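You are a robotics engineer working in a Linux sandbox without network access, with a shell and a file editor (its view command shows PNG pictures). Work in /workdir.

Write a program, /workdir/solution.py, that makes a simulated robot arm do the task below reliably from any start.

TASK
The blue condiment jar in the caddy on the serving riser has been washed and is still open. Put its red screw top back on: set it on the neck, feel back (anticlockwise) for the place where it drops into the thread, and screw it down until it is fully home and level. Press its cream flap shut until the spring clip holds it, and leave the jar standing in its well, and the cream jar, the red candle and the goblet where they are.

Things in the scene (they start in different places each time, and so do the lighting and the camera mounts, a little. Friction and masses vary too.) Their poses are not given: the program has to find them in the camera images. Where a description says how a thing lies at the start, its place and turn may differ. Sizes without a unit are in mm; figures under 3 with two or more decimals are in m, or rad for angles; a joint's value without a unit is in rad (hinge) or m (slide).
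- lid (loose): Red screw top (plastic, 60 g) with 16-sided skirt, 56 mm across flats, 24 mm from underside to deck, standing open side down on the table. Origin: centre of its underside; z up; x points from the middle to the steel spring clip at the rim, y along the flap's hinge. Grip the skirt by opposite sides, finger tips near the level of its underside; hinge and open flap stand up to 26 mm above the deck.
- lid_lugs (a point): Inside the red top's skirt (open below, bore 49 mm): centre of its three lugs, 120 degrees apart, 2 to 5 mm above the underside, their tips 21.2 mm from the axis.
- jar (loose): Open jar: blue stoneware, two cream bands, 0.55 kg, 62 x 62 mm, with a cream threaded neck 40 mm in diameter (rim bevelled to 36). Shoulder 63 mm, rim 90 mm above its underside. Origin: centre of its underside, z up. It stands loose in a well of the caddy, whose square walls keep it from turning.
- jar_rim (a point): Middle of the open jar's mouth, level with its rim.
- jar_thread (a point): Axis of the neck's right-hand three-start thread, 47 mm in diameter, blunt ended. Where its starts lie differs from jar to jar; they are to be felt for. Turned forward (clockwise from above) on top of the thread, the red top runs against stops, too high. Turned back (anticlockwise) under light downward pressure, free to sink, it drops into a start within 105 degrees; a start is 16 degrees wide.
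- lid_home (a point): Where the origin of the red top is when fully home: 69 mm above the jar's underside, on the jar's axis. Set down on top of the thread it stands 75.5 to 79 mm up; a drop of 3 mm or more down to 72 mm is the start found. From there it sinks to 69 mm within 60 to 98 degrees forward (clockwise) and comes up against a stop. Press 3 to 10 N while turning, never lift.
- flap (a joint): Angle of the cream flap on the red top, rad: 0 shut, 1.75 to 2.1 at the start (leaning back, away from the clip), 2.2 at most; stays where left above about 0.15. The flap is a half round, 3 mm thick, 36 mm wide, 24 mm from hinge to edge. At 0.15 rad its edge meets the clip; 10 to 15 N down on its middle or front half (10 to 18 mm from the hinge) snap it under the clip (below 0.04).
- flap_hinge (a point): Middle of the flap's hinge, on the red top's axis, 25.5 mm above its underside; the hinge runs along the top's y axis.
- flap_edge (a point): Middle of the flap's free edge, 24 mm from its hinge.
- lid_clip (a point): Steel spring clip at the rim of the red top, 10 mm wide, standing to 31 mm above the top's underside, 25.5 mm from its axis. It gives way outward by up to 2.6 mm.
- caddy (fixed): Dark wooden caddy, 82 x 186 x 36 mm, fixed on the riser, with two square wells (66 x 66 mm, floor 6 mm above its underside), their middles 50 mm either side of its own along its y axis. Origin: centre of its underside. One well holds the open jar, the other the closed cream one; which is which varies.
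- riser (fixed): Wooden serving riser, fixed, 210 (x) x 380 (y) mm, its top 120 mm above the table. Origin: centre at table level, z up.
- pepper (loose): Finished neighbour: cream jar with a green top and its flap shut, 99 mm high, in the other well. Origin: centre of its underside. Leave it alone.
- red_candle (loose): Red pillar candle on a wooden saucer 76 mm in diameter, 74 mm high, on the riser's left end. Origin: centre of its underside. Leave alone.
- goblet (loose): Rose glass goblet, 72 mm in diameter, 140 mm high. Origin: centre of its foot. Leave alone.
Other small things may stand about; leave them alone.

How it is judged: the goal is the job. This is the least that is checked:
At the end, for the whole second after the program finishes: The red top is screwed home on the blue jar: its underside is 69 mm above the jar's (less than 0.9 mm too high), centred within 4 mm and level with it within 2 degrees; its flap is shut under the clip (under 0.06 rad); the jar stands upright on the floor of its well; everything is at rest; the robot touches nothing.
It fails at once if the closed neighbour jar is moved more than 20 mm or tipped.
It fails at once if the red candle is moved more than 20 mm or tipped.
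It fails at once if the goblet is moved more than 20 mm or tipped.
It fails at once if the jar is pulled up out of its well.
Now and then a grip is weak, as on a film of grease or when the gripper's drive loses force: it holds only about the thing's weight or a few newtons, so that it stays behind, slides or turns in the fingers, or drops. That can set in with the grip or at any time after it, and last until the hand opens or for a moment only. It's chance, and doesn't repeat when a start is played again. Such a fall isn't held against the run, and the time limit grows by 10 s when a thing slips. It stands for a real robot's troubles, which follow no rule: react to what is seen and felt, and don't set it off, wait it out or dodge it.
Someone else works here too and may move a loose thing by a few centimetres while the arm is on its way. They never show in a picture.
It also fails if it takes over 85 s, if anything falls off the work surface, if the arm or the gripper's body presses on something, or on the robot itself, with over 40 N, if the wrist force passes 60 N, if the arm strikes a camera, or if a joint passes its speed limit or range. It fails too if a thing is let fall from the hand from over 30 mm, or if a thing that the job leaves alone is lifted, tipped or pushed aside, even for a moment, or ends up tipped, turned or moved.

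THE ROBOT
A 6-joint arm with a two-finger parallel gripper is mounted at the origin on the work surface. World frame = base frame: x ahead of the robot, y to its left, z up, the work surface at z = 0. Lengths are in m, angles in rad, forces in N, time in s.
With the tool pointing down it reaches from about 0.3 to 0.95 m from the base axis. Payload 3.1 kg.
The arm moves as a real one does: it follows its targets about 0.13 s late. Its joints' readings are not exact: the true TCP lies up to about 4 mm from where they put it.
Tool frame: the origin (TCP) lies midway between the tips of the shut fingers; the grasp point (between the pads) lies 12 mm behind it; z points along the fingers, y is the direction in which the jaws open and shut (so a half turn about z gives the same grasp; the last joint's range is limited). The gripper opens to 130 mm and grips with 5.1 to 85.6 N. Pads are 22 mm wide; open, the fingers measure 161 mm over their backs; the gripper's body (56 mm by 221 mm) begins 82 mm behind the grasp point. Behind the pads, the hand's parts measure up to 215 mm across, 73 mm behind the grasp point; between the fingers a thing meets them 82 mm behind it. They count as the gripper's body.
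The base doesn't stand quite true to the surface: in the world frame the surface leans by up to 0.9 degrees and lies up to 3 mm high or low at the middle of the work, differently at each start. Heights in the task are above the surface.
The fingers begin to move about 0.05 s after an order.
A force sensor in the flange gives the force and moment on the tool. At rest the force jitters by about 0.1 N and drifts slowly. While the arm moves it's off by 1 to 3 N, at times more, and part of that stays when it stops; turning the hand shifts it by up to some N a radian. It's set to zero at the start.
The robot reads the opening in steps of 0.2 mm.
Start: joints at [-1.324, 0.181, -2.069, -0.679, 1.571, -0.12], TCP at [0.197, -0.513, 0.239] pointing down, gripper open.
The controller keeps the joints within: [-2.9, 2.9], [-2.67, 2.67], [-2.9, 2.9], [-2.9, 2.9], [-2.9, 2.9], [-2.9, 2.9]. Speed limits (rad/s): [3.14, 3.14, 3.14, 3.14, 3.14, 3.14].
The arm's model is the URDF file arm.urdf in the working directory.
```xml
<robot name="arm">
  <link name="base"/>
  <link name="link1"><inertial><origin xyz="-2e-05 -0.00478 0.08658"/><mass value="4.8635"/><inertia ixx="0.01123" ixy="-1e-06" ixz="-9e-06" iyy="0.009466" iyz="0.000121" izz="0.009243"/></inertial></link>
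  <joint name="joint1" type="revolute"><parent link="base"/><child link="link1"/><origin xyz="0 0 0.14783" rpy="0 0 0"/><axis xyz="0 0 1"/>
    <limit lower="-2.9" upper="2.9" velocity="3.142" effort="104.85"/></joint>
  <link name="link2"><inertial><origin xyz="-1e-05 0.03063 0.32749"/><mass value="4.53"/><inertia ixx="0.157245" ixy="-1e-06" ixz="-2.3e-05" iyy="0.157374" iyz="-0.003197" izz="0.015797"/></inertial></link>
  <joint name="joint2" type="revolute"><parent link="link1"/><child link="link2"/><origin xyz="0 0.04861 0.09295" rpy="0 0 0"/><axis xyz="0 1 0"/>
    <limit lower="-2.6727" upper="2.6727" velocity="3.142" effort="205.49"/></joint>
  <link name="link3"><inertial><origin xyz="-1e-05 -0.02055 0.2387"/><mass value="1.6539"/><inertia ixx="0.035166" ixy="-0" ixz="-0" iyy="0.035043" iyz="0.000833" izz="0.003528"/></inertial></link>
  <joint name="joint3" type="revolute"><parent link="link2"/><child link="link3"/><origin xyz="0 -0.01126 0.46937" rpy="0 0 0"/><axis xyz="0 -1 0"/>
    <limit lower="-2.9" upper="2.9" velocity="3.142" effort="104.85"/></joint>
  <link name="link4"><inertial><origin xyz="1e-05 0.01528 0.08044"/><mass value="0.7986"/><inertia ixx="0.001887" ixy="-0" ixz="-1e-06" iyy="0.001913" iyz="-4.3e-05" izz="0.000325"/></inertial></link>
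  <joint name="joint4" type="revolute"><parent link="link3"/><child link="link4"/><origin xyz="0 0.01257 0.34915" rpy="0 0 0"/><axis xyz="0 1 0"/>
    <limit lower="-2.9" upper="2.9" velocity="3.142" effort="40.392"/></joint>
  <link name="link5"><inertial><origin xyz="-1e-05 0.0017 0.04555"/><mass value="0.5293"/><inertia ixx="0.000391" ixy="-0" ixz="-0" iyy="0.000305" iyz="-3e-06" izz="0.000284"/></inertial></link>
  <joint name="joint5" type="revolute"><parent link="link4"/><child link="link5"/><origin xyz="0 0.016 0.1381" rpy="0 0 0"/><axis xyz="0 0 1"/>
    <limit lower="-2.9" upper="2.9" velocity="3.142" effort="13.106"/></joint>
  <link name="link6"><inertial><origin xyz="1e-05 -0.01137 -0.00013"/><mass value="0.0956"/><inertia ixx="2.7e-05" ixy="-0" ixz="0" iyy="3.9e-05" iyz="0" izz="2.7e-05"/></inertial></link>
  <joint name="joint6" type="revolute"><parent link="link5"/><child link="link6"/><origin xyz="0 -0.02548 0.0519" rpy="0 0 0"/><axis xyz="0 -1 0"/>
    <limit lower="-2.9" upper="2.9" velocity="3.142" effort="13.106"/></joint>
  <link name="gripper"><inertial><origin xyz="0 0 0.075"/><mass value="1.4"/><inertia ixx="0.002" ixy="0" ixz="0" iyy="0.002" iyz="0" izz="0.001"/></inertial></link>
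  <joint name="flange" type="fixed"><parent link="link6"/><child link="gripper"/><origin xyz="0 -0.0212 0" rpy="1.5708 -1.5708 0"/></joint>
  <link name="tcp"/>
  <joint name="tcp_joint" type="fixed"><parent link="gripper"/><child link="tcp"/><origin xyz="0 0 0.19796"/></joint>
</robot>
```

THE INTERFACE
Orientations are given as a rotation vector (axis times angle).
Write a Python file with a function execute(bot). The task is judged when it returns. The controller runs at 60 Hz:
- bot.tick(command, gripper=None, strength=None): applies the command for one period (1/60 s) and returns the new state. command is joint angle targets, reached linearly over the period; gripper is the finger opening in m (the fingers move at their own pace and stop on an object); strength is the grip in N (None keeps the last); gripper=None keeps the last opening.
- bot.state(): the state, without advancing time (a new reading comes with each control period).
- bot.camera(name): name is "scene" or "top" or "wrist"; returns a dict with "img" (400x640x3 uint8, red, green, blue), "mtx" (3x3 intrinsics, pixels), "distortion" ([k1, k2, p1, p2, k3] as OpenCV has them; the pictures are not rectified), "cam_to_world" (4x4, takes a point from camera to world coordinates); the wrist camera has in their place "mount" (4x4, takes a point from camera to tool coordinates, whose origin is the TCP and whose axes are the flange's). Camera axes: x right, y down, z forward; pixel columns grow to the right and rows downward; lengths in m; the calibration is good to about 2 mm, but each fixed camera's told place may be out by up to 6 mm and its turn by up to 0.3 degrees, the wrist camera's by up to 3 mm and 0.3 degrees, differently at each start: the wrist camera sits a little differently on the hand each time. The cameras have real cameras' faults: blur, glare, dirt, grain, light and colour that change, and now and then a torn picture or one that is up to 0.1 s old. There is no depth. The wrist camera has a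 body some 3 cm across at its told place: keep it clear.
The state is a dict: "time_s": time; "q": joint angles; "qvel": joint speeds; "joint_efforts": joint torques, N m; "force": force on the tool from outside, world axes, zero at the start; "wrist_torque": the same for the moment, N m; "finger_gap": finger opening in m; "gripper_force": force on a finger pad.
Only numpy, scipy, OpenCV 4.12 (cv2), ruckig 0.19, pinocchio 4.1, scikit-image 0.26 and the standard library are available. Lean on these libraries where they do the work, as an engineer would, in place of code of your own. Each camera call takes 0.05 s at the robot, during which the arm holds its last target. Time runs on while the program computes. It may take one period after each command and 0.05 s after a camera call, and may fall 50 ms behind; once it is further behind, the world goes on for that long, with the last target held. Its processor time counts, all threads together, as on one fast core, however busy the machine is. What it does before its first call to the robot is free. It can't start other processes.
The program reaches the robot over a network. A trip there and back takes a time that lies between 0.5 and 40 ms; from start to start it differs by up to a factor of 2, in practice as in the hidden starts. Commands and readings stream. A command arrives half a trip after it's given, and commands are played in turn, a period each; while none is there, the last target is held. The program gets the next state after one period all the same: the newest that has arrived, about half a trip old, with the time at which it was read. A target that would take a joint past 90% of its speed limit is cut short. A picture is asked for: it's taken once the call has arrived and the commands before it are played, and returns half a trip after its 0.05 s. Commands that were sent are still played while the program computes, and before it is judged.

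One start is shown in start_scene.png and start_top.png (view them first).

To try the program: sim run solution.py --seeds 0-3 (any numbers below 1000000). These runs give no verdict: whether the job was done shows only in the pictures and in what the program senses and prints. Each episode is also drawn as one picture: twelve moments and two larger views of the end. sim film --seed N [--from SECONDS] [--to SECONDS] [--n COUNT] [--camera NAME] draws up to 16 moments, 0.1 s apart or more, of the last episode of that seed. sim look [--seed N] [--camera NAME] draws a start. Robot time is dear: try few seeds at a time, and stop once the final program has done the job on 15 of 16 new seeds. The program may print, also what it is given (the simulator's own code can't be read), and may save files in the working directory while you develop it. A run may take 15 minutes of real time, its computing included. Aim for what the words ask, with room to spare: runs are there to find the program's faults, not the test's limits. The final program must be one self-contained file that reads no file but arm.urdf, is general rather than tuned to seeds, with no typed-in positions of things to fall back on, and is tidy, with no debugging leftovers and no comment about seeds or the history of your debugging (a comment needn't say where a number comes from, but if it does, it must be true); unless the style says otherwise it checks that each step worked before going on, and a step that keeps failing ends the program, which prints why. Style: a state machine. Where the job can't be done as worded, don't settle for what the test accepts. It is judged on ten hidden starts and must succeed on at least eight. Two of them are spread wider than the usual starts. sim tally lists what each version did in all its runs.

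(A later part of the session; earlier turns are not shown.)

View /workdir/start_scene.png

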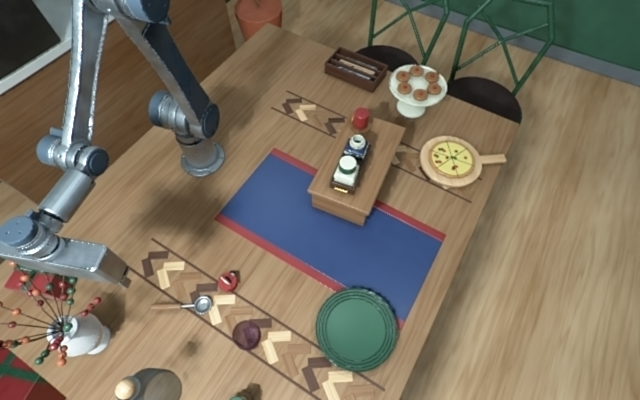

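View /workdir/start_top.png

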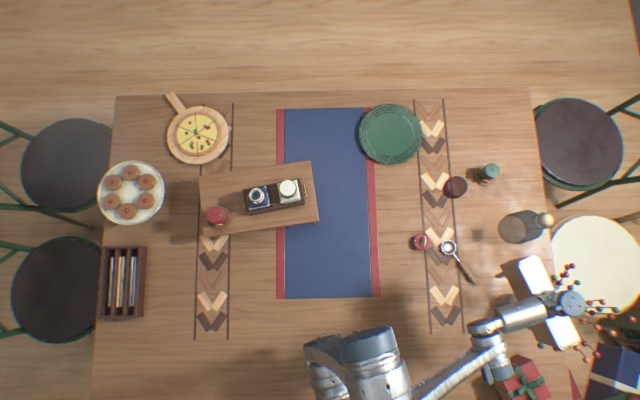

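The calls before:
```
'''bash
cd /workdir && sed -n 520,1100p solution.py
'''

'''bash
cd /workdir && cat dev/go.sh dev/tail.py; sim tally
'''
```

```text
        raise GiveUp(f"the arm cannot reach the pose {np.round(pose, 3)}")

    def read(self, state):
        self.state = state
        self.tool = self.forward(state["q"])
        yaw, unwrapped = np.arctan2(self.tool[1, 0], self.tool[0, 0]), state["q"][0] - state["q"][5]
        self.pose = np.append(self.tool[:3, 3], unwrapped + wrapped(yaw - unwrapped))
        self.poses.append(self.pose)
        self.wrenches.append(np.append(state["force"], state["wrist_torque"]))
        self.pad_forces.append(state["gripper_force"])

    @property
    def time(self):
        return self.state["time_s"]

    @property
    def gap(self):
        return self.state["finger_gap"]

    @property
    def wrench(self):
        """Force and moment on the hand since the last tare, lightly smoothed."""
        return np.mean(list(self.wrenches)[-2:], axis=0) - self.zero

    def step(self, target=None, gap=None):
        if self.time > self.deadline:
            raise GiveUp("the time is up")
        if target is not None:
            self.joints = self.inverse(target, self.joints)
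            self.target = np.array(target)
        self.read(self.bot.tick(self.joints, gripper=gap, strength=GRIP_FORCE))

    def wait(self, seconds, gap=None):
        for _ in range(round(seconds / PERIOD)):
            self.step(gap=gap)

    def settle(self):
        """Wait until the hand has been still for as long as a picture can be old."""
        for count in range(60):
            self.step()
            if count > 3 and (np.ptp(self.poses, axis=0) < (0.0004, 0.0004, 0.0004, 0.003)).all():
                return

    def tare(self):
        self.settle()
        self.zero = np.mean(self.wrenches, axis=0)

    def move(self, xy, z, yaw, speed=0.5, gap=None, unless=lambda: False):
        """Move in a straight line. Returns False if the condition `unless` cut the move short."""
        request, path = InputParameter(4), Trajectory(4)
        request.current_position, request.target_position = list(self.target), [*xy, z, yaw]
        request.max_velocity = [speed] * 3 + [2.1]
        request.max_acceleration = [1.6] * 3 + [7.0]
        request.max_jerk = [12.0] * 3 + [50.0]
        request.synchronization = Synchronization.Phase
        Ruckig(4).calculate(request, path)
        if path.duration < PERIOD:
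            self.step(gap=gap)
            return True

        # Stretch the time if a joint would come near its speed limit.
        trial = [self.joints]
        for moment in np.linspace(0, path.duration, 17)[1:]:
            trial.append(self.inverse(np.array(path.at_time(moment)[0]), trial[-1]))
        seconds = max(path.duration, 16 * (np.abs(np.diff(trial, axis=0)) / (0.72 * self.model.velocityLimit)).max())
        for moment in np.linspace(0, path.duration, int(seconds / PERIOD) + 2)[1:]:
            self.step(np.array(path.at_time(moment)[0]), gap)
            if unless():
                return False
        return True

    def move_to_height(self, z, **options):
        return self.move(self.target[:2], z, self.target[3], **options)

    def rise_to(self, z):
        self.move_to_height(max(z, self.target[2]))

    def move_camera_over(self, xy, z, yaw, gap=None):
        self.move(xy - pointing_down(yaw)[:2, :2] @ self.mount[:2, 3], z, yaw, gap=gap)

    def guarded_move(self, xy, z, speed):
        """Move, but fall back if the hand meets something. Returns whether it got there."""
        self.tare()
        start = self.target.copy()
        if self.move(xy, z, start[3], speed, unless=lambda: np.linalg.norm(self.wrench[:3]) > 9):
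            return True
        back = start[:3] - self.pose[:3]
        self.step(np.append(self.pose[:3] + 0.003 * back / (np.linalg.norm(back) + 1e-6), start[3]))
        self.settle()
        return False

    def touch_down(self, lowest, speed=0.008):
        """Sink until something is felt and return the finger tips' height there, or None."""
        while self.pose[2] > lowest and self.target[2] > lowest - 0.005:
            self.step(self.target - (0, 0, speed * PERIOD, 0))
            if self.wrench[2] > 3:
                self.step(np.array([*self.target[:2], self.pose[2], self.target[3]]))
                self.wait(0.08)
                if self.wrench[2] > 1.5:
                    return self.pose[2]
        return None

    def press_down(self, force, seated):
        """Press with up to this force, until the finger tips bear firmly on something as low as `seated`."""
        latest, bearing, stalled = self.time + 5, 0, 0
        while bearing < 4 and stalled < 30 and self.time < latest and self.pose[2] > seated - 0.005:
            felt = self.wrench[2]
            self.step(self.target - (0, 0, np.clip(0.0007 * (force - felt), -0.007, 0.007) * PERIOD, 0))
            bearing += felt > 10 and self.pose[2] < seated
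            stalled += felt > force - 1

    def fixed_views(self):
        frames = [self.bot.camera(name) for name in ("top", "scene")]
        return [View(frame, np.asarray(frame["cam_to_world"])) for frame in frames]

    def look(self):
        self.settle()
        self.view = View(self.bot.camera("wrist"), self.tool @ self.mount)
        return self.view

    def find(self, detect, *arguments):
        """Run a detector on up to three fresh wrist pictures, the last a median against grain. Returns its result."""
        pictures = []
        for count in range(1, 4):
            view = self.look()
            pictures.append(view.frame["img"])
            if count == 3:
                view.frame = dict(view.frame, img=np.sort(pictures, axis=0)[1])
            found = detect(view, *arguments)
            if found is not None:
                break
        return found


# ---------------------------------------------------------------- the job

class Job:
    def __init__(self, bot):
        self.arm = Arm(bot)
        self.arm.deadline = TIME_LIMIT - 2.5
        self.setbacks = Counter()
        self.jar = None                     # the jar's axis
        self.floor = JAR_FLOOR              # height of the jar's underside
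        self.riser = None
        self.known = self.sensed = None     # obstacles as points: from models; from stereo and touch
        self.felt = []                      # points where a finger met something
        self.places = []                    # where the top may be, the likeliest first
        self.lid = None                     # the top as last seen standing free
        self.grip = None                    # the top's (x, y, heading) in the frame that turns with the hand
        self.grip_gap = None                # None while the hand is open
        self.offset = 0.0                   # best guess of the held top's true x in that frame
        self.eased = np.zeros(2)            # how far the hand has given way sideways on the jar
        self.carrying = False

    def run(self):
        handlers = {
            State.SURVEY: self.survey, State.LOCATE_JAR: self.locate_jar, State.LOCATE_LID: self.locate_lid,
            State.APPROACH: self.approach, State.LOWER: self.lower, State.PICK_UP: self.pick_up,
            State.CARRY: self.carry, State.SET_ON_NECK: self.set_on_neck, State.FEEL_BACK: self.feel_back,
            State.SCREW_DOWN: self.screw_down, State.SHUT_FLAP: self.shut_flap,
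            State.SEARCH: self.search, State.REGRIP: self.regrip, State.STRAIGHTEN: self.straighten,
        }
        state = State.SURVEY
        try:
            while state is not State.DONE:
                try:
                    state = handlers[state]()
                except Setback as setback:
                    self.setbacks[state] += 1
                    if self.setbacks[state] >= MAX_SETBACKS:
                        raise GiveUp(f"it keeps failing: {setback}") from None
                    print(f"{self.arm.time:.1f} s, {state.name}: {setback}; resuming at {setback.resume.name}.")
                    state = setback.resume
            print("Done: the top is screwed home and its flap is shut.")
        except GiveUp as reason:
            print(f"Stopped in {state.name}: {reason}.")
        self.withdraw()

    # ---- the states, in their usual order

    def survey(self):
        """Find the jar, the riser, the goblet and likely places of the top with the fixed cameras."""
        arm, cells = self.arm, WORK_AREA.points()
        if self.riser is not None:
            arm.rise_to(TRAVEL_HEIGHT + 0.06)
            arm.move(arm.start[:2], arm.target[2], arm.start[3], gap=OPEN)
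            arm.settle()
        views = arm.fixed_views()
        self.jar, caddy = find_caddy(views)
        self.riser = find_riser(views, caddy)
        off_riser = self.riser.distance(cells) > 0
        lids = agreed([lid_score(view, WORK_AREA, 0) for view in views])
        self.places = WORK_AREA.peaks(lids * off_riser * IN_REACH, 3)
        if not self.places:
            raise Setback("nothing red is to be seen on the table", State.SURVEY)
        off_lid = np.linalg.norm(cells - self.places[0], axis=-1) > LID_RADIUS + GOBLET_RADIUS
        goblets = WORK_AREA.peaks(agreed([goblet_score(view) for view in views]) * off_riser * off_lid, 1)
        self.known = np.vstack([at_height(self.riser.edge(), RISER_TOP),
                                at_height(caddy.edge(), JAR_FLOOR + NEIGHBOUR_HEIGHT),
                                *(at_height(goblet + GOBLET_RADIUS * RAYS, GOBLET_HEIGHT) for goblet in goblets)])
        return State.LOCATE_JAR

    def locate_jar(self):
        """Look down the neck twice, half a turn apart so that the camera mount's error cancels, and touch the rim."""
        arm = self.arm
        arm.rise_to(TRAVEL_HEIGHT + 0.06)
        necks = [self.jar]
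        for yaw in (-np.pi / 2, np.pi / 2):
            arm.move_camera_over(necks[-1], TRAVEL_HEIGHT, yaw, gap=OPEN)
            necks.append(arm.find(see_neck, necks[-1]))
            if necks[-1] is None:
                raise Setback("the jar's neck is not where it was seen", State.SURVEY)
        self.jar = np.mean(necks[1:], axis=0)
        mount_error = (self.jar - necks[-1]) @ arm.tool[:2, :2]
        if np.linalg.norm(mount_error) > 0.008:
            raise Setback("the two views of the jar's neck disagree", State.LOCATE_JAR)
        arm.mount[:2, 3] += mount_error

        arm.move(self.jar, JAR_FLOOR + RIM + 0.025, 0, gap=0.024)
        arm.move_to_height(JAR_FLOOR + RIM + 0.012)
        arm.tare()
        rim = arm.touch_down(JAR_FLOOR + RIM - 0.012)
        if rim is None:
            raise Setback("the jar's rim was not felt", State.LOCATE_JAR)
        self.floor = rim - RIM
        return State.LOCATE_LID

    def locate_lid(self):
        """Look down on the likeliest place of the top, and map what stands round it."""
        arm, place = self.arm, self.places.pop(0)
        base = self.surface_at(place)
        height = TRAVEL_HEIGHT + base - self.table
        aside = (0.12 if np.linalg.norm(place) < 0.65 else -0.12, 0)
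        arm.rise_to(TRAVEL_HEIGHT - 0.015)
        arm.move_camera_over(place + aside, height, -np.pi / 2, gap=OPEN)
        side_view = arm.look()
        arm.move_camera_over(place, height, -np.pi / 2)
        self.lid = arm.find(see_lid, place, base, 0.085)
        if self.lid is None:
            raise Setback("no upright top is to be seen here", State.LOCATE_LID if self.places else State.SEARCH)
        self.sensed = np.vstack([stereo_points([side_view, arm.view], self.lid.centre, base), *self.felt])
        self.places = [self.lid.centre]
        return State.APPROACH

    def approach(self):
        """Bring the open hand to just above the top, turned to where there is most room."""
        arm, lid = self.arm, self.lid
        yaw = choose_grasp(lid, self.known, self.sensed)
        if clearance(lid, yaw, self.known) < -0.003:
            raise Setback("there is no room for the hand round the top", State.LOCATE_LID)
        arm.move(lid.centre, max(TRAVEL_HEIGHT - 0.015, lid.base + 0.15), yaw)
        arm.move_to_height(lid.base + 0.064, speed=0.3)
        self.confirm_lid_place()
        return State.LOWER

    def lower(self):
        """Lower the fingers either side of the top until they feel the surface."""
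        arm, lid = self.arm, self.lid
        if not arm.guarded_move(lid.centre, lid.base + 0.012, speed=0.05):
            tips = Rectangle(lid.centre, arm.target[3], np.array(HAND_PARTS[0][1])).edge()
            self.felt.append(at_height(tips[np.linalg.norm(tips - lid.centre, axis=1) > 0.05], lid.base))
            raise Setback("a finger met something on the way down", State.LOCATE_LID)
        arm.tare()
        surface = arm.touch_down(lid.base - 0.016)
        if surface is None:
            raise Setback("no surface was felt beside the top", State.LOCATE_LID)
        lid.base = surface
        arm.move_to_height(lid.base + GRIP_HEIGHT)
        return State.PICK_UP

    def pick_up(self):
        """Grip the skirt, lift the top a little, and check that it came along."""
        arm, lid = self.arm, self.lid
        self.let_go()
        offset = self.confirm_lid_place()
        self.squeeze(State.PICK_UP)
        self.grip[0] = offset @ unit(arm.pose[3])
        self.carrying = True
        arm.move_to_height(lid.base + GRIP_HEIGHT + 0.025, speed=0.1, unless=self.grip_failing)
        if not self.grip_holds(0.0035):
            self.put_back()
            raise self.slip("the top did not come up firmly with the hand", State.LOCATE_LID)
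        return State.CARRY

    def carry(self):
        arm, height = self.arm, self.table + TRAVEL_HEIGHT
        if not arm.move_to_height(height, speed=0.35, unless=self.grip_failing):
            self.put_back()
            raise self.slip("the grip failed while lifting", State.LOCATE_LID)
        if not arm.move(self.jar, height, self.working_yaw, speed=0.35, unless=self.dropped):
            raise self.slip("the top fell from the hand", State.SEARCH)
        return State.SET_ON_NECK

    def set_on_neck(self):
        """Lower the top over the neck until it rests on the thread."""
        arm, yaw, above_rim = self.arm, self.working_yaw, self.floor + RIM + GRIP_HEIGHT
        firm = self.grip_holds(0.0035)
        if firm:
            # The picture and the aim of the grasp are about equally good guides to the offset.
            self.offset = self.grip[0] / 2
        hanging = 0.004 if firm else DECK       # a top that has slid may hang this much lower
        arm.move(self.over_jar(yaw), min(above_rim + hanging, arm.target[2]), yaw, speed=0.1, unless=self.dropped)
        if self.dropped():
            raise self.slip("the top fell from the hand", State.REGRIP)
        arm.tare()
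        resting = arm.touch_down(self.floor + ON_THREAD[1] + GRIP_HEIGHT + 0.002, speed=0.012) is not None
        self.carrying = False
        if not firm or self.grip_failing():
            raise self.slip("the top is not held firmly", State.REGRIP)
        if not resting:
            arm.touch_down(self.floor + HOME + GRIP_HEIGHT, speed=0.006)
        self.bear_down()
        if self.level > ON_THREAD[1] + 2 * LEVEL_ERROR:
            self.carrying = True
            arm.move_to_height(above_rim + 0.01, speed=0.05)
            self.eased = 0.0025 * unit(self.setbacks[State.SET_ON_NECK] * 2 * np.pi / 3)
            raise Setback("the top has caught on the rim", State.SET_ON_NECK)
        return State.FEEL_BACK

    def feel_back(self):
        """Turn anticlockwise under light pressure until the top drops into a start of the thread."""
        blocked = self.turn(0.45, np.radians(125), until=lambda: self.level < ENGAGED)
        self.bear_down()
        if not self.grip_holds(0.0035):
            raise self.slip("the top has shifted in the fingers", State.REGRIP)
        if self.level > ENGAGED:
            raise Setback("no start of the thread was felt", State.STRAIGHTEN if blocked else State.REGRIP)
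        return State.SCREW_DOWN

    def screw_down(self):
        """Turn clockwise up to the stop, and let go if the top is at the height of home."""
        limit = self.arm.target[3] - np.radians(120)
        stopped = self.turn(-0.5, self.arm.target[3] - limit, until=lambda: self.level < HOME + 0.0005)
        stopped = stopped or self.turn(-0.3, self.arm.target[3] - limit)
        excess = self.level - HOME
        if not stopped:
            raise self.slip("the top met no stop, so it has turned in the fingers", State.REGRIP)
        if not self.grip_holds(0.0035):
            raise self.slip("the top has shifted in the fingers", State.REGRIP)
        if excess > LEVEL_ERROR:
            raise Setback(f"the top stopped {1e3 * excess:.1f} mm too high", State.REGRIP)
        self.let_go()
        return State.SHUT_FLAP

    def shut_flap(self):
        """Push the flap over with the shut fingers, press it under the clip, and feel how high it lies."""
        arm, base = self.arm, self.floor + HOME
        arm.rise_to(base + 0.064)
        lid = self.look_on_neck() if self.setbacks[State.SHUT_FLAP] else arm.find(see_lid, self.jar, base, 0.02)
        if lid is None:
            raise Setback("the top is not to be seen on the jar", State.SHUT_FLAP)
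        yaw = self.working_yaw + wrapped(lid.heading - self.working_yaw, np.pi)
        behind = lid.centre - (0.02 + PAD_HALF) * unit(lid.heading)
        pressing = lid.centre + (0.0175 - PAD_HALF) * unit(lid.heading)
        sweep, shut = base + CLIP_TOP + 0.0035, base + SHUT_FLAP
        arm.move(behind, arm.target[2], yaw, gap=0.0)
        if not (arm.guarded_move(behind, sweep, speed=0.06) and arm.guarded_move(pressing, sweep, speed=0.05)):
            raise Setback("the flap would not fold over", State.SHUT_FLAP)

        arm.tare()
        arm.press_down(FLAP_PRESS + 2 * self.setbacks[State.SHUT_FLAP], seated=shut + 0.0005)
        arm.move_to_height(arm.pose[2] + 0.005)
        arm.tare()
        felt = arm.touch_down(shut - 0.004, speed=0.006)
        if felt is None or felt < shut - 0.0015:
            raise Setback("the finger tips missed the flap", State.SHUT_FLAP)
        if felt > shut + 0.0006:
            # A flap that rests on the clip lies over 2 mm high; anything else points to the thread.
            on_clip = 0.0018 < felt - shut < 0.0035 and self.setbacks[State.SHUT_FLAP] != 1
            raise Setback(f"the flap lies {1e3 * (felt - shut):.1f} mm too high",
                          State.SHUT_FLAP if on_clip else State.REGRIP)
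        return State.DONE

    # ---- the states that recover from a slip

    def search(self):
        """Look for the top from high up, on the table and on the riser."""
        arm = self.arm
        self.let_go()
        arm.rise_to(TRAVEL_HEIGHT)
        spots = [arm.target[:2], *(self.riser.centre + side for side in ((0, -0.28), (0.14, 0), (0, 0.2)))]
        arm.move_camera_over(spots[self.setbacks[State.SEARCH]], TRAVEL_HEIGHT + 0.08, -np.pi / 2, gap=OPEN)
        view, on_riser = arm.look(), self.riser.distance(WORK_AREA.points()) < 0
        score = np.where(on_riser, *(lid_score(view, WORK_AREA, self.table + height) for height in (RISER_TOP, 0)))
        if see_lid(view, self.jar, self.floor + ENGAGED, 0.012) is not None and not self.setbacks[State.REGRIP]:
            return State.REGRIP
        self.places = [place for place in WORK_AREA.peaks(WORK_AREA.blur(score, 0.004) * IN_REACH, 5)
                       if see_lid(view, place, self.surface_at(place), 0.025) is not None]
        if not self.places:
            raise Setback("no upright top is to be seen", State.SEARCH)
        return State.LOCATE_LID

    def regrip(self):
        """Let go of the top on the neck, see how it stands, feel how high, and take hold of it afresh."""
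        arm, lid = self.arm, self.look_on_neck()
        clear = arm.target[2]
        if np.linalg.norm(lid.centre - self.jar) > 0.0035:
            raise Setback("the top leans on the neck", State.STRAIGHTEN)

        # One finger touches the deck on the side that the flap leaves free; the other is beyond the skirt.
        free_side = lid.heading + (0 if lid.flap > np.pi / 2 else np.pi)
        probe = lid.centre + 0.03 * unit(free_side)
        arm.move(probe, clear, self.working_yaw + wrapped(free_side + np.pi / 2 - self.working_yaw, np.pi), gap=0.024)
        arm.guarded_move(probe, self.floor + ON_THREAD[1] + DECK + 0.005, speed=0.04)
        arm.tare()
        deck = arm.touch_down(self.floor + HOME + DECK - 0.003)
        if deck is None:
            raise Setback("the finger missed the top's deck", State.REGRIP)

        arm.rise_to(clear)
        arm.move(lid.centre, clear, nearest_flats(lid, self.working_yaw), gap=OPEN)
        if not arm.guarded_move(lid.centre, deck - DECK + GRIP_HEIGHT, speed=0.07):
            raise Setback("a finger met something on the way down", State.REGRIP)
        arm.tare()
        self.squeeze(State.REGRIP)
        self.eased = lid.centre - self.jar
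        if not self.grip_holds(0.0045):
            raise Setback("the top does not sit firmly and squarely in the fingers", State.REGRIP)
        self.bear_down()
        return State.FEEL_BACK

    def straighten(self):
        """Level a leaning top by gripping it across the lean, ease it off the neck and set it down again."""
        arm, lid = self.arm, self.look_on_neck()
        lean = lid.centre - self.jar
        across = np.arctan2(lean[1], lean[0]) + np.pi / 2
        yaw = nearest_flats(lid, self.working_yaw + wrapped(across - self.working_yaw, np.pi))
        arm.move(self.jar + lean / 2, arm.target[2], yaw)
        if not arm.guarded_move(arm.target[:2], self.floor + ON_THREAD[1] + GRIP_HEIGHT, speed=0.06):
            raise Setback("a finger met something on the way down", State.STRAIGHTEN)
        arm.tare()
        self.squeeze(State.STRAIGHTEN)
        above_rim = self.floor + RIM + GRIP_HEIGHT + 0.004
        if not arm.move_to_height(above_rim, speed=0.012, unless=lambda: arm.wrench[2] < -MAX_PULL):
            # It is held by the thread, so it is the jar that has moved in its well.
            arm.move_to_height(arm.pose[2] - 0.001)
            self.jar = lid.centre
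            return State.REGRIP
        arm.move(self.jar, above_rim, yaw - 1.5 * LID_SIDE)     # away from the place where it caught
        arm.tare()
        if arm.touch_down(self.floor + HOME, speed=0.01) is None:
            raise Setback("the top was not felt to come down on the neck", State.REGRIP)
        return State.REGRIP

    # ---- what the states share

    @property
    def table(self):
        return self.floor - JAR_FLOOR

    @property
    def level(self):
        """Height of the held top's underside above the jar's."""
        return self.arm.pose[2] - GRIP_HEIGHT - self.floor

    @property
    def working_yaw(self):
        """Yaw over the jar that leaves the last joint room to turn both ways."""
        return np.arctan2(self.jar[1], self.jar[0]) - 0.25

    def surface_at(self, place):
        return self.table + (RISER_TOP if self.riser.distance(place) < 0 else 0)

    def over_jar(self, yaw):
        """Where the hand must be, at this yaw, for the held top to be on the jar's axis."""
        return self.jar + self.eased - self.offset * unit(yaw)

    def look_on_neck(self):
        """Let go, and look straight down on the top as it stands on the jar."""
        arm, clear = self.arm, self.floor + ON_THREAD[1] + 0.058
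        self.let_go()
        arm.rise_to(clear)
        arm.move_camera_over(self.jar, clear, self.working_yaw, gap=OPEN)
        lid = arm.find(see_lid, self.jar, self.floor + ENGAGED, 0.03)
        if lid is None or np.linalg.norm(lid.centre - self.jar) > 0.015:
            raise Setback("the top is not on the neck", State.SEARCH)
        self.lid = lid
        return lid

    def confirm_lid_place(self):
        """Check that nobody has moved the top since it was located; returns how far off it looks."""
        lid = self.arm.find(track_lid, self.lid)
        if lid is None or np.linalg.norm(lid.centre - self.lid.centre) > 0.007:
            raise Setback("the top has been moved", State.LOCATE_LID)
        return lid.centre - self.lid.centre

    def squeeze(self, resume):
        arm = self.arm
        arm.wait(0.4, gap=SQUEEZED)
        self.grip, self.grip_gap = np.array([0, 0, self.lid.heading - arm.pose[3]]), arm.gap
        self.offset, self.eased = 0.0, np.zeros(2)
        if abs(arm.gap - 2 * LID_RADIUS) > 0.003:
            raise Setback("the fingers did not close on the skirt", resume)
        if self.grip_failing():
            raise Setback("the grip is weak", resume)

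    def let_go(self):
        if self.grip_gap is not None:
            self.arm.wait(0.3, gap=OPEN)
        self.grip_gap, self.carrying = None, False

    def put_back(self):
        """Set the top down again where it was picked up, unless it has already left the hand."""
        arm, lid = self.arm, self.lid
        arm.move_to_height(min(arm.target[2], lid.base + GRIP_HEIGHT + DECK), speed=0.25, unless=self.dropped)
        if not self.dropped():
            arm.guarded_move(lid.centre, lid.base + GRIP_HEIGHT, speed=0.025)
        self.let_go()

    def dropped(self):
        return self.arm.gap < self.grip_gap - 0.004

    def grip_failing(self):
        return self.dropped() or max(self.arm.pad_forces) < 0.7 * GRIP_FORCE

    def grip_holds(self, tolerance):
        """Whether the top is felt and seen to sit in the hand as before. Sliding up or down shows as a shift along x."""
        arm = self.arm
        for _ in range(3):
            view = arm.look()
            if self.grip_failing():
                return False
            xy, z, yaw = arm.pose[:2], *arm.pose[2:]
            expected = Lid(xy + turned(yaw) @ self.grip[:2], z - GRIP_HEIGHT, yaw + self.grip[2], self.lid.flap)
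            lid = track_lid(view, expected)
            if lid is not None and np.linalg.norm(lid.centre - expected.centre) < tolerance \
                    and abs(lid.heading - expected.heading) < 0.75 * LID_SIDE:
                self.grip = np.append((lid.centre - xy) @ turned(yaw), lid.heading - yaw)
                return True
        return False

    def slip(self, reason, resume):
        self.arm.deadline += SLIP_ALLOWANCE
        return Setback(reason, resume)

    def press(self, rate):
        """One period of pressing lightly on the jar; the top turns at this rate only while the force is right."""
        arm = self.arm
        force, moment = arm.wrench[2], arm.wrench[3:5]
        turn = rate * np.clip(min(force - 3, 9 - force) / 1.3, 0, 1)
        climb = 0.0004 * (force - TURN_PRESS) - 0.003 * np.clip((2.5 - force) / 1.5, 0, 1)
        if self.level > HOME + 0.0005:
            climb += 0.002 * turn       # the thread rises by about 2 mm a radian
        # The sideways force is taken from the moments, whose zero shifts less as the hand turns.
        sideways = np.array([-moment[1], moment[0]]) / SENSOR_LEVER
        self.eased = np.clip(self.eased + 0.0006 * (sideways - np.clip(sideways, -1, 1)) * PERIOD, -0.006, 0.006)
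        yaw = arm.target[3] + turn * PERIOD
        arm.step(np.array([*self.over_jar(yaw), arm.target[2] + climb * PERIOD, yaw]))
        if self.level < HOME - 2 * LEVEL_ERROR:
            raise self.slip("the top slid up between the fingers", State.REGRIP)
        if self.grip_failing():
            raise self.slip("the grip has failed", State.REGRIP)

    def bear_down(self):
        """Let the top sink until it rests on something."""
        start, resting = self.arm.time, 0
        while resting < 8 and self.arm.time < start + 4:
            self.press(0)
            resting = resting + 1 if self.arm.wrench[2] > 3 else 0

    def turn(self, rate, angle, until=lambda: False):
        """Turn the top under light pressure, by this angle at most. Returns whether it ran against a stop."""
        arm = self.arm
        first, latest = arm.target[3], arm.time + 5 + 1.5 * angle / abs(rate)
        while abs(arm.target[3] - first) < angle and arm.time < latest and not until():
            self.press(rate)
            if -np.sign(rate) * arm.wrench[5] > STOP_TORQUE:
                arm.step(np.append(arm.target[:3], arm.pose[3]))
                return True
        return False

    def withdraw(self):
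        """Leave the hand clear of everything, without letting a carried top fall."""
        arm = self.arm
        arm.deadline = np.inf
        if not self.carrying:
            self.let_go()
            arm.move_to_height(arm.target[2] + 0.04)
        arm.settle()
```

```text
#!/bin/bash
# usage: go.sh seeds [fault file]
cd /workdir; cat solution.py dev/tail.py $2 > dev/logged.py
sim run dev/logged.py --seeds $1 > o.txt; cat o.txt >> dev/all_runs.txt
python3 - <<'P'
import re,os
t=open('/workdir/o.txt').read()
for blk in re.split(r'(?m)^(?=seed \d+: )',t):
    m=re.match(r'seed (\d+): ',blk); f=re.search(r'data/run_\d+.pkl',blk)
    if m and f: os.rename('/workdir/'+f[0],f'/workdir/data/s{m[1]}.pkl')
print('\n'.join(l for l in t.splitlines() if 'data/run_' not in l and 'printed:' not in l).replace('(forces smoothed over 0.04 s; joint_speed as a share of its limit)',''))
P

# ======== development wrapper
import pickle as _pk, time as _tm
_FAULT = None
class _Bot:
    def __init__(s,b): s.b=b; s.log=[]; s.pics=[]; s.tag=''; s.job=None; s.t0=0; s.ev=[]
    def state(s): return s.b.state()
    def camera(s,n):
        c=s.b.camera(n); d=dict(c,name=n,tag=s.tag,t=0)
        if s.job: d.update(T=s.job.arm.tool.copy(),M=s.job.arm.mount.copy(),t=s.job.arm.time)
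        s.pics.append(d); return c
    def tick(s,q,gripper=None,strength=None):
        if _FAULT: gripper,strength=_FAULT(s,gripper,strength)
        st=s.b.tick(q,gripper=gripper,strength=strength); a=s.job.arm
        s.log.append(dict(st,cmd=a.target.copy(),pose=a.pose.copy(),zero=a.zero,tag=s.tag,floor=s.job.floor)); return st
def _wrap(name,b):
    f=getattr(Job,name)
    def g(self):
        b.tag=name; b.t0=t=self.arm.time; n=len(b.log)
        try: return f(self)
        finally:
            x=''
            L=b.log[n:]
            if name in('set_on_neck','feel_back','screw_down','regrip','shut_flap') and L:
                F=np.array([l['force'][2]-l['zero'][2] for l in L]); w=np.abs(np.diff([l['cmd'][3] for l in L],prepend=L[0]['cmd'][3]))>1e-3
                x='lvl %.2f'%((L[-19]['pose'][2]-self.floor-.003)*1e3 if name=='screw_down' and len(L)>19 else self.level*1e3 if name!='shut_flap' else (self.arm.pose[2]-self.floor-HOME)*1e3)
                if name in('feel_back','screw_down') and w.any(): x+=' F %.1f..%.1f turn %.0f Mz %.2f'%(F[w].min(),F[w].max(),np.degrees(L[-1]['cmd'][3]-L[0]['cmd'][3]),max(abs(l['wrist_torque'][2]-l['zero'][5]) for l in L))
                if name in('feel_back','screw_down'): x+=' eased %s'%(self.eased*1e3).round(1)
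                if name=='shut_flap': x+=' Fmax %.1f'%F.max()
            if name=='locate_jar': x='jar %s floor %.4f mount %s'%(self.jar.round(4),self.floor,((self.arm.mount-b.pics[0]['mount'])[:3,3]*1e3).round(1))
            if name=='approach' and self.lid: y=self.arm.target[3]; x='lid %s flap %.2f yaw %.0f off %.0f clear %.0f %.0f'%(self.lid.centre.round(4),self.lid.flap,np.degrees(y),np.degrees(nearest_flats(self.lid,y)-y),1e3*clearance(self.lid,y,self.known),1e3*clearance(self.lid,y,self.sensed,8))
            if name=='pick_up' and self.lid: x='base %.1f gap %s grips'%((self.lid.base-self.table)*1e3,self.grip_gap)
            print('  %5.1f %-11s'%(self.arm.time,name),x,' '.join(b.ev)); b.ev.clear()
    setattr(Job,name,g)
def execute(bot):
    b=_Bot(bot)
    for s in State:
        if s is not State.DONE: _wrap(s.name.lower(),b)
    gh=Job.grip_holds
    def l2(self,tol):
        r=gh(self,tol); g=self.grip; b.ev.append('(%.1f %.1f %.0f)'%(g[0]*1e3,g[1]*1e3,np.degrees(wrapped(g[2]))) if r else 'NOT HELD'); return r
    Job.grip_holds=l2
    b.job=Job(b)
    try: b.job.run()
    finally:
        fn='data/run_%d.pkl'%(_tm.time()*1000%1e9); j=b.job
        _pk.dump((b.log,b.pics,dict(known=j.known,sensed=j.sensed,jar=j.jar,floor=j.floor)),open(fn,'wb')); print(fn)
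versions 1-4: 32 runs
version 5, dev/logged.py: 4 runs, on seeds 0-3; peak wrist force 16 N, highest fall 0 mm, largest shift of a thing to be left alone 0 mm
version 6, dev/logged.py: 4 runs, on seeds 1,3,8,27; peak wrist force 15 N, highest fall 0 mm, largest shift of a thing to be left alone 0 mm
version 7, dev/logged.py: 8 runs, on seeds 4-7,9,11,20-21; peak wrist force 16 N, highest fall 0 mm, largest shift of a thing to be left alone 0 mm
version 8, dev/logged.py: 4 runs, on seeds 30-33; peak wrist force 10 N, highest fall 185 mm, largest shift of a thing to be left alone 21 mm
version 9, dev/logged.py: 1 runs, on seeds 34; peak wrist force 14 N, highest fall 0 mm, largest shift of a thing to be left alone 0 mm
version 10, dev/logged.py: 1 runs, on seeds 35; peak wrist force 14 N, highest fall 102 mm, largest shift of a thing to be left alone 0 mm
version 11, dev/logged.py: 1 runs, on seeds 36; peak wrist force 13 N, highest fall 0 mm, largest shift of a thing to be left alone 0 mm
version 12, dev/logged.py: 1 runs, on seeds 37; peak wrist force 14 N, highest fall 0 mm, largest shift of a thing to be left alone 0 mm
version 13, dev/logged.py: 1 runs, on seeds 38; peak wrist force 13 N, highest fall 38 mm, largest shift of a thing to be left alone 0 mm
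version 14, dev/logged.py: 3 runs, on seeds 38-40; peak wrist force 14 N, highest fall 41 mm, largest shift of a thing to be left alone 1 mm
version 15, dev/logged.py: 3 runs, on seeds 41-43; peak wrist force 15 N, highest fall 2 mm, largest shift of a thing to be left alone 0 mm
version 16, dev/logged.py: 2 runs, on seeds 44-45; peak wrist force 15 N, highest fall 0 mm, largest shift of a thing to be left alone 0 mm
The program as it stands hasn't run.
```

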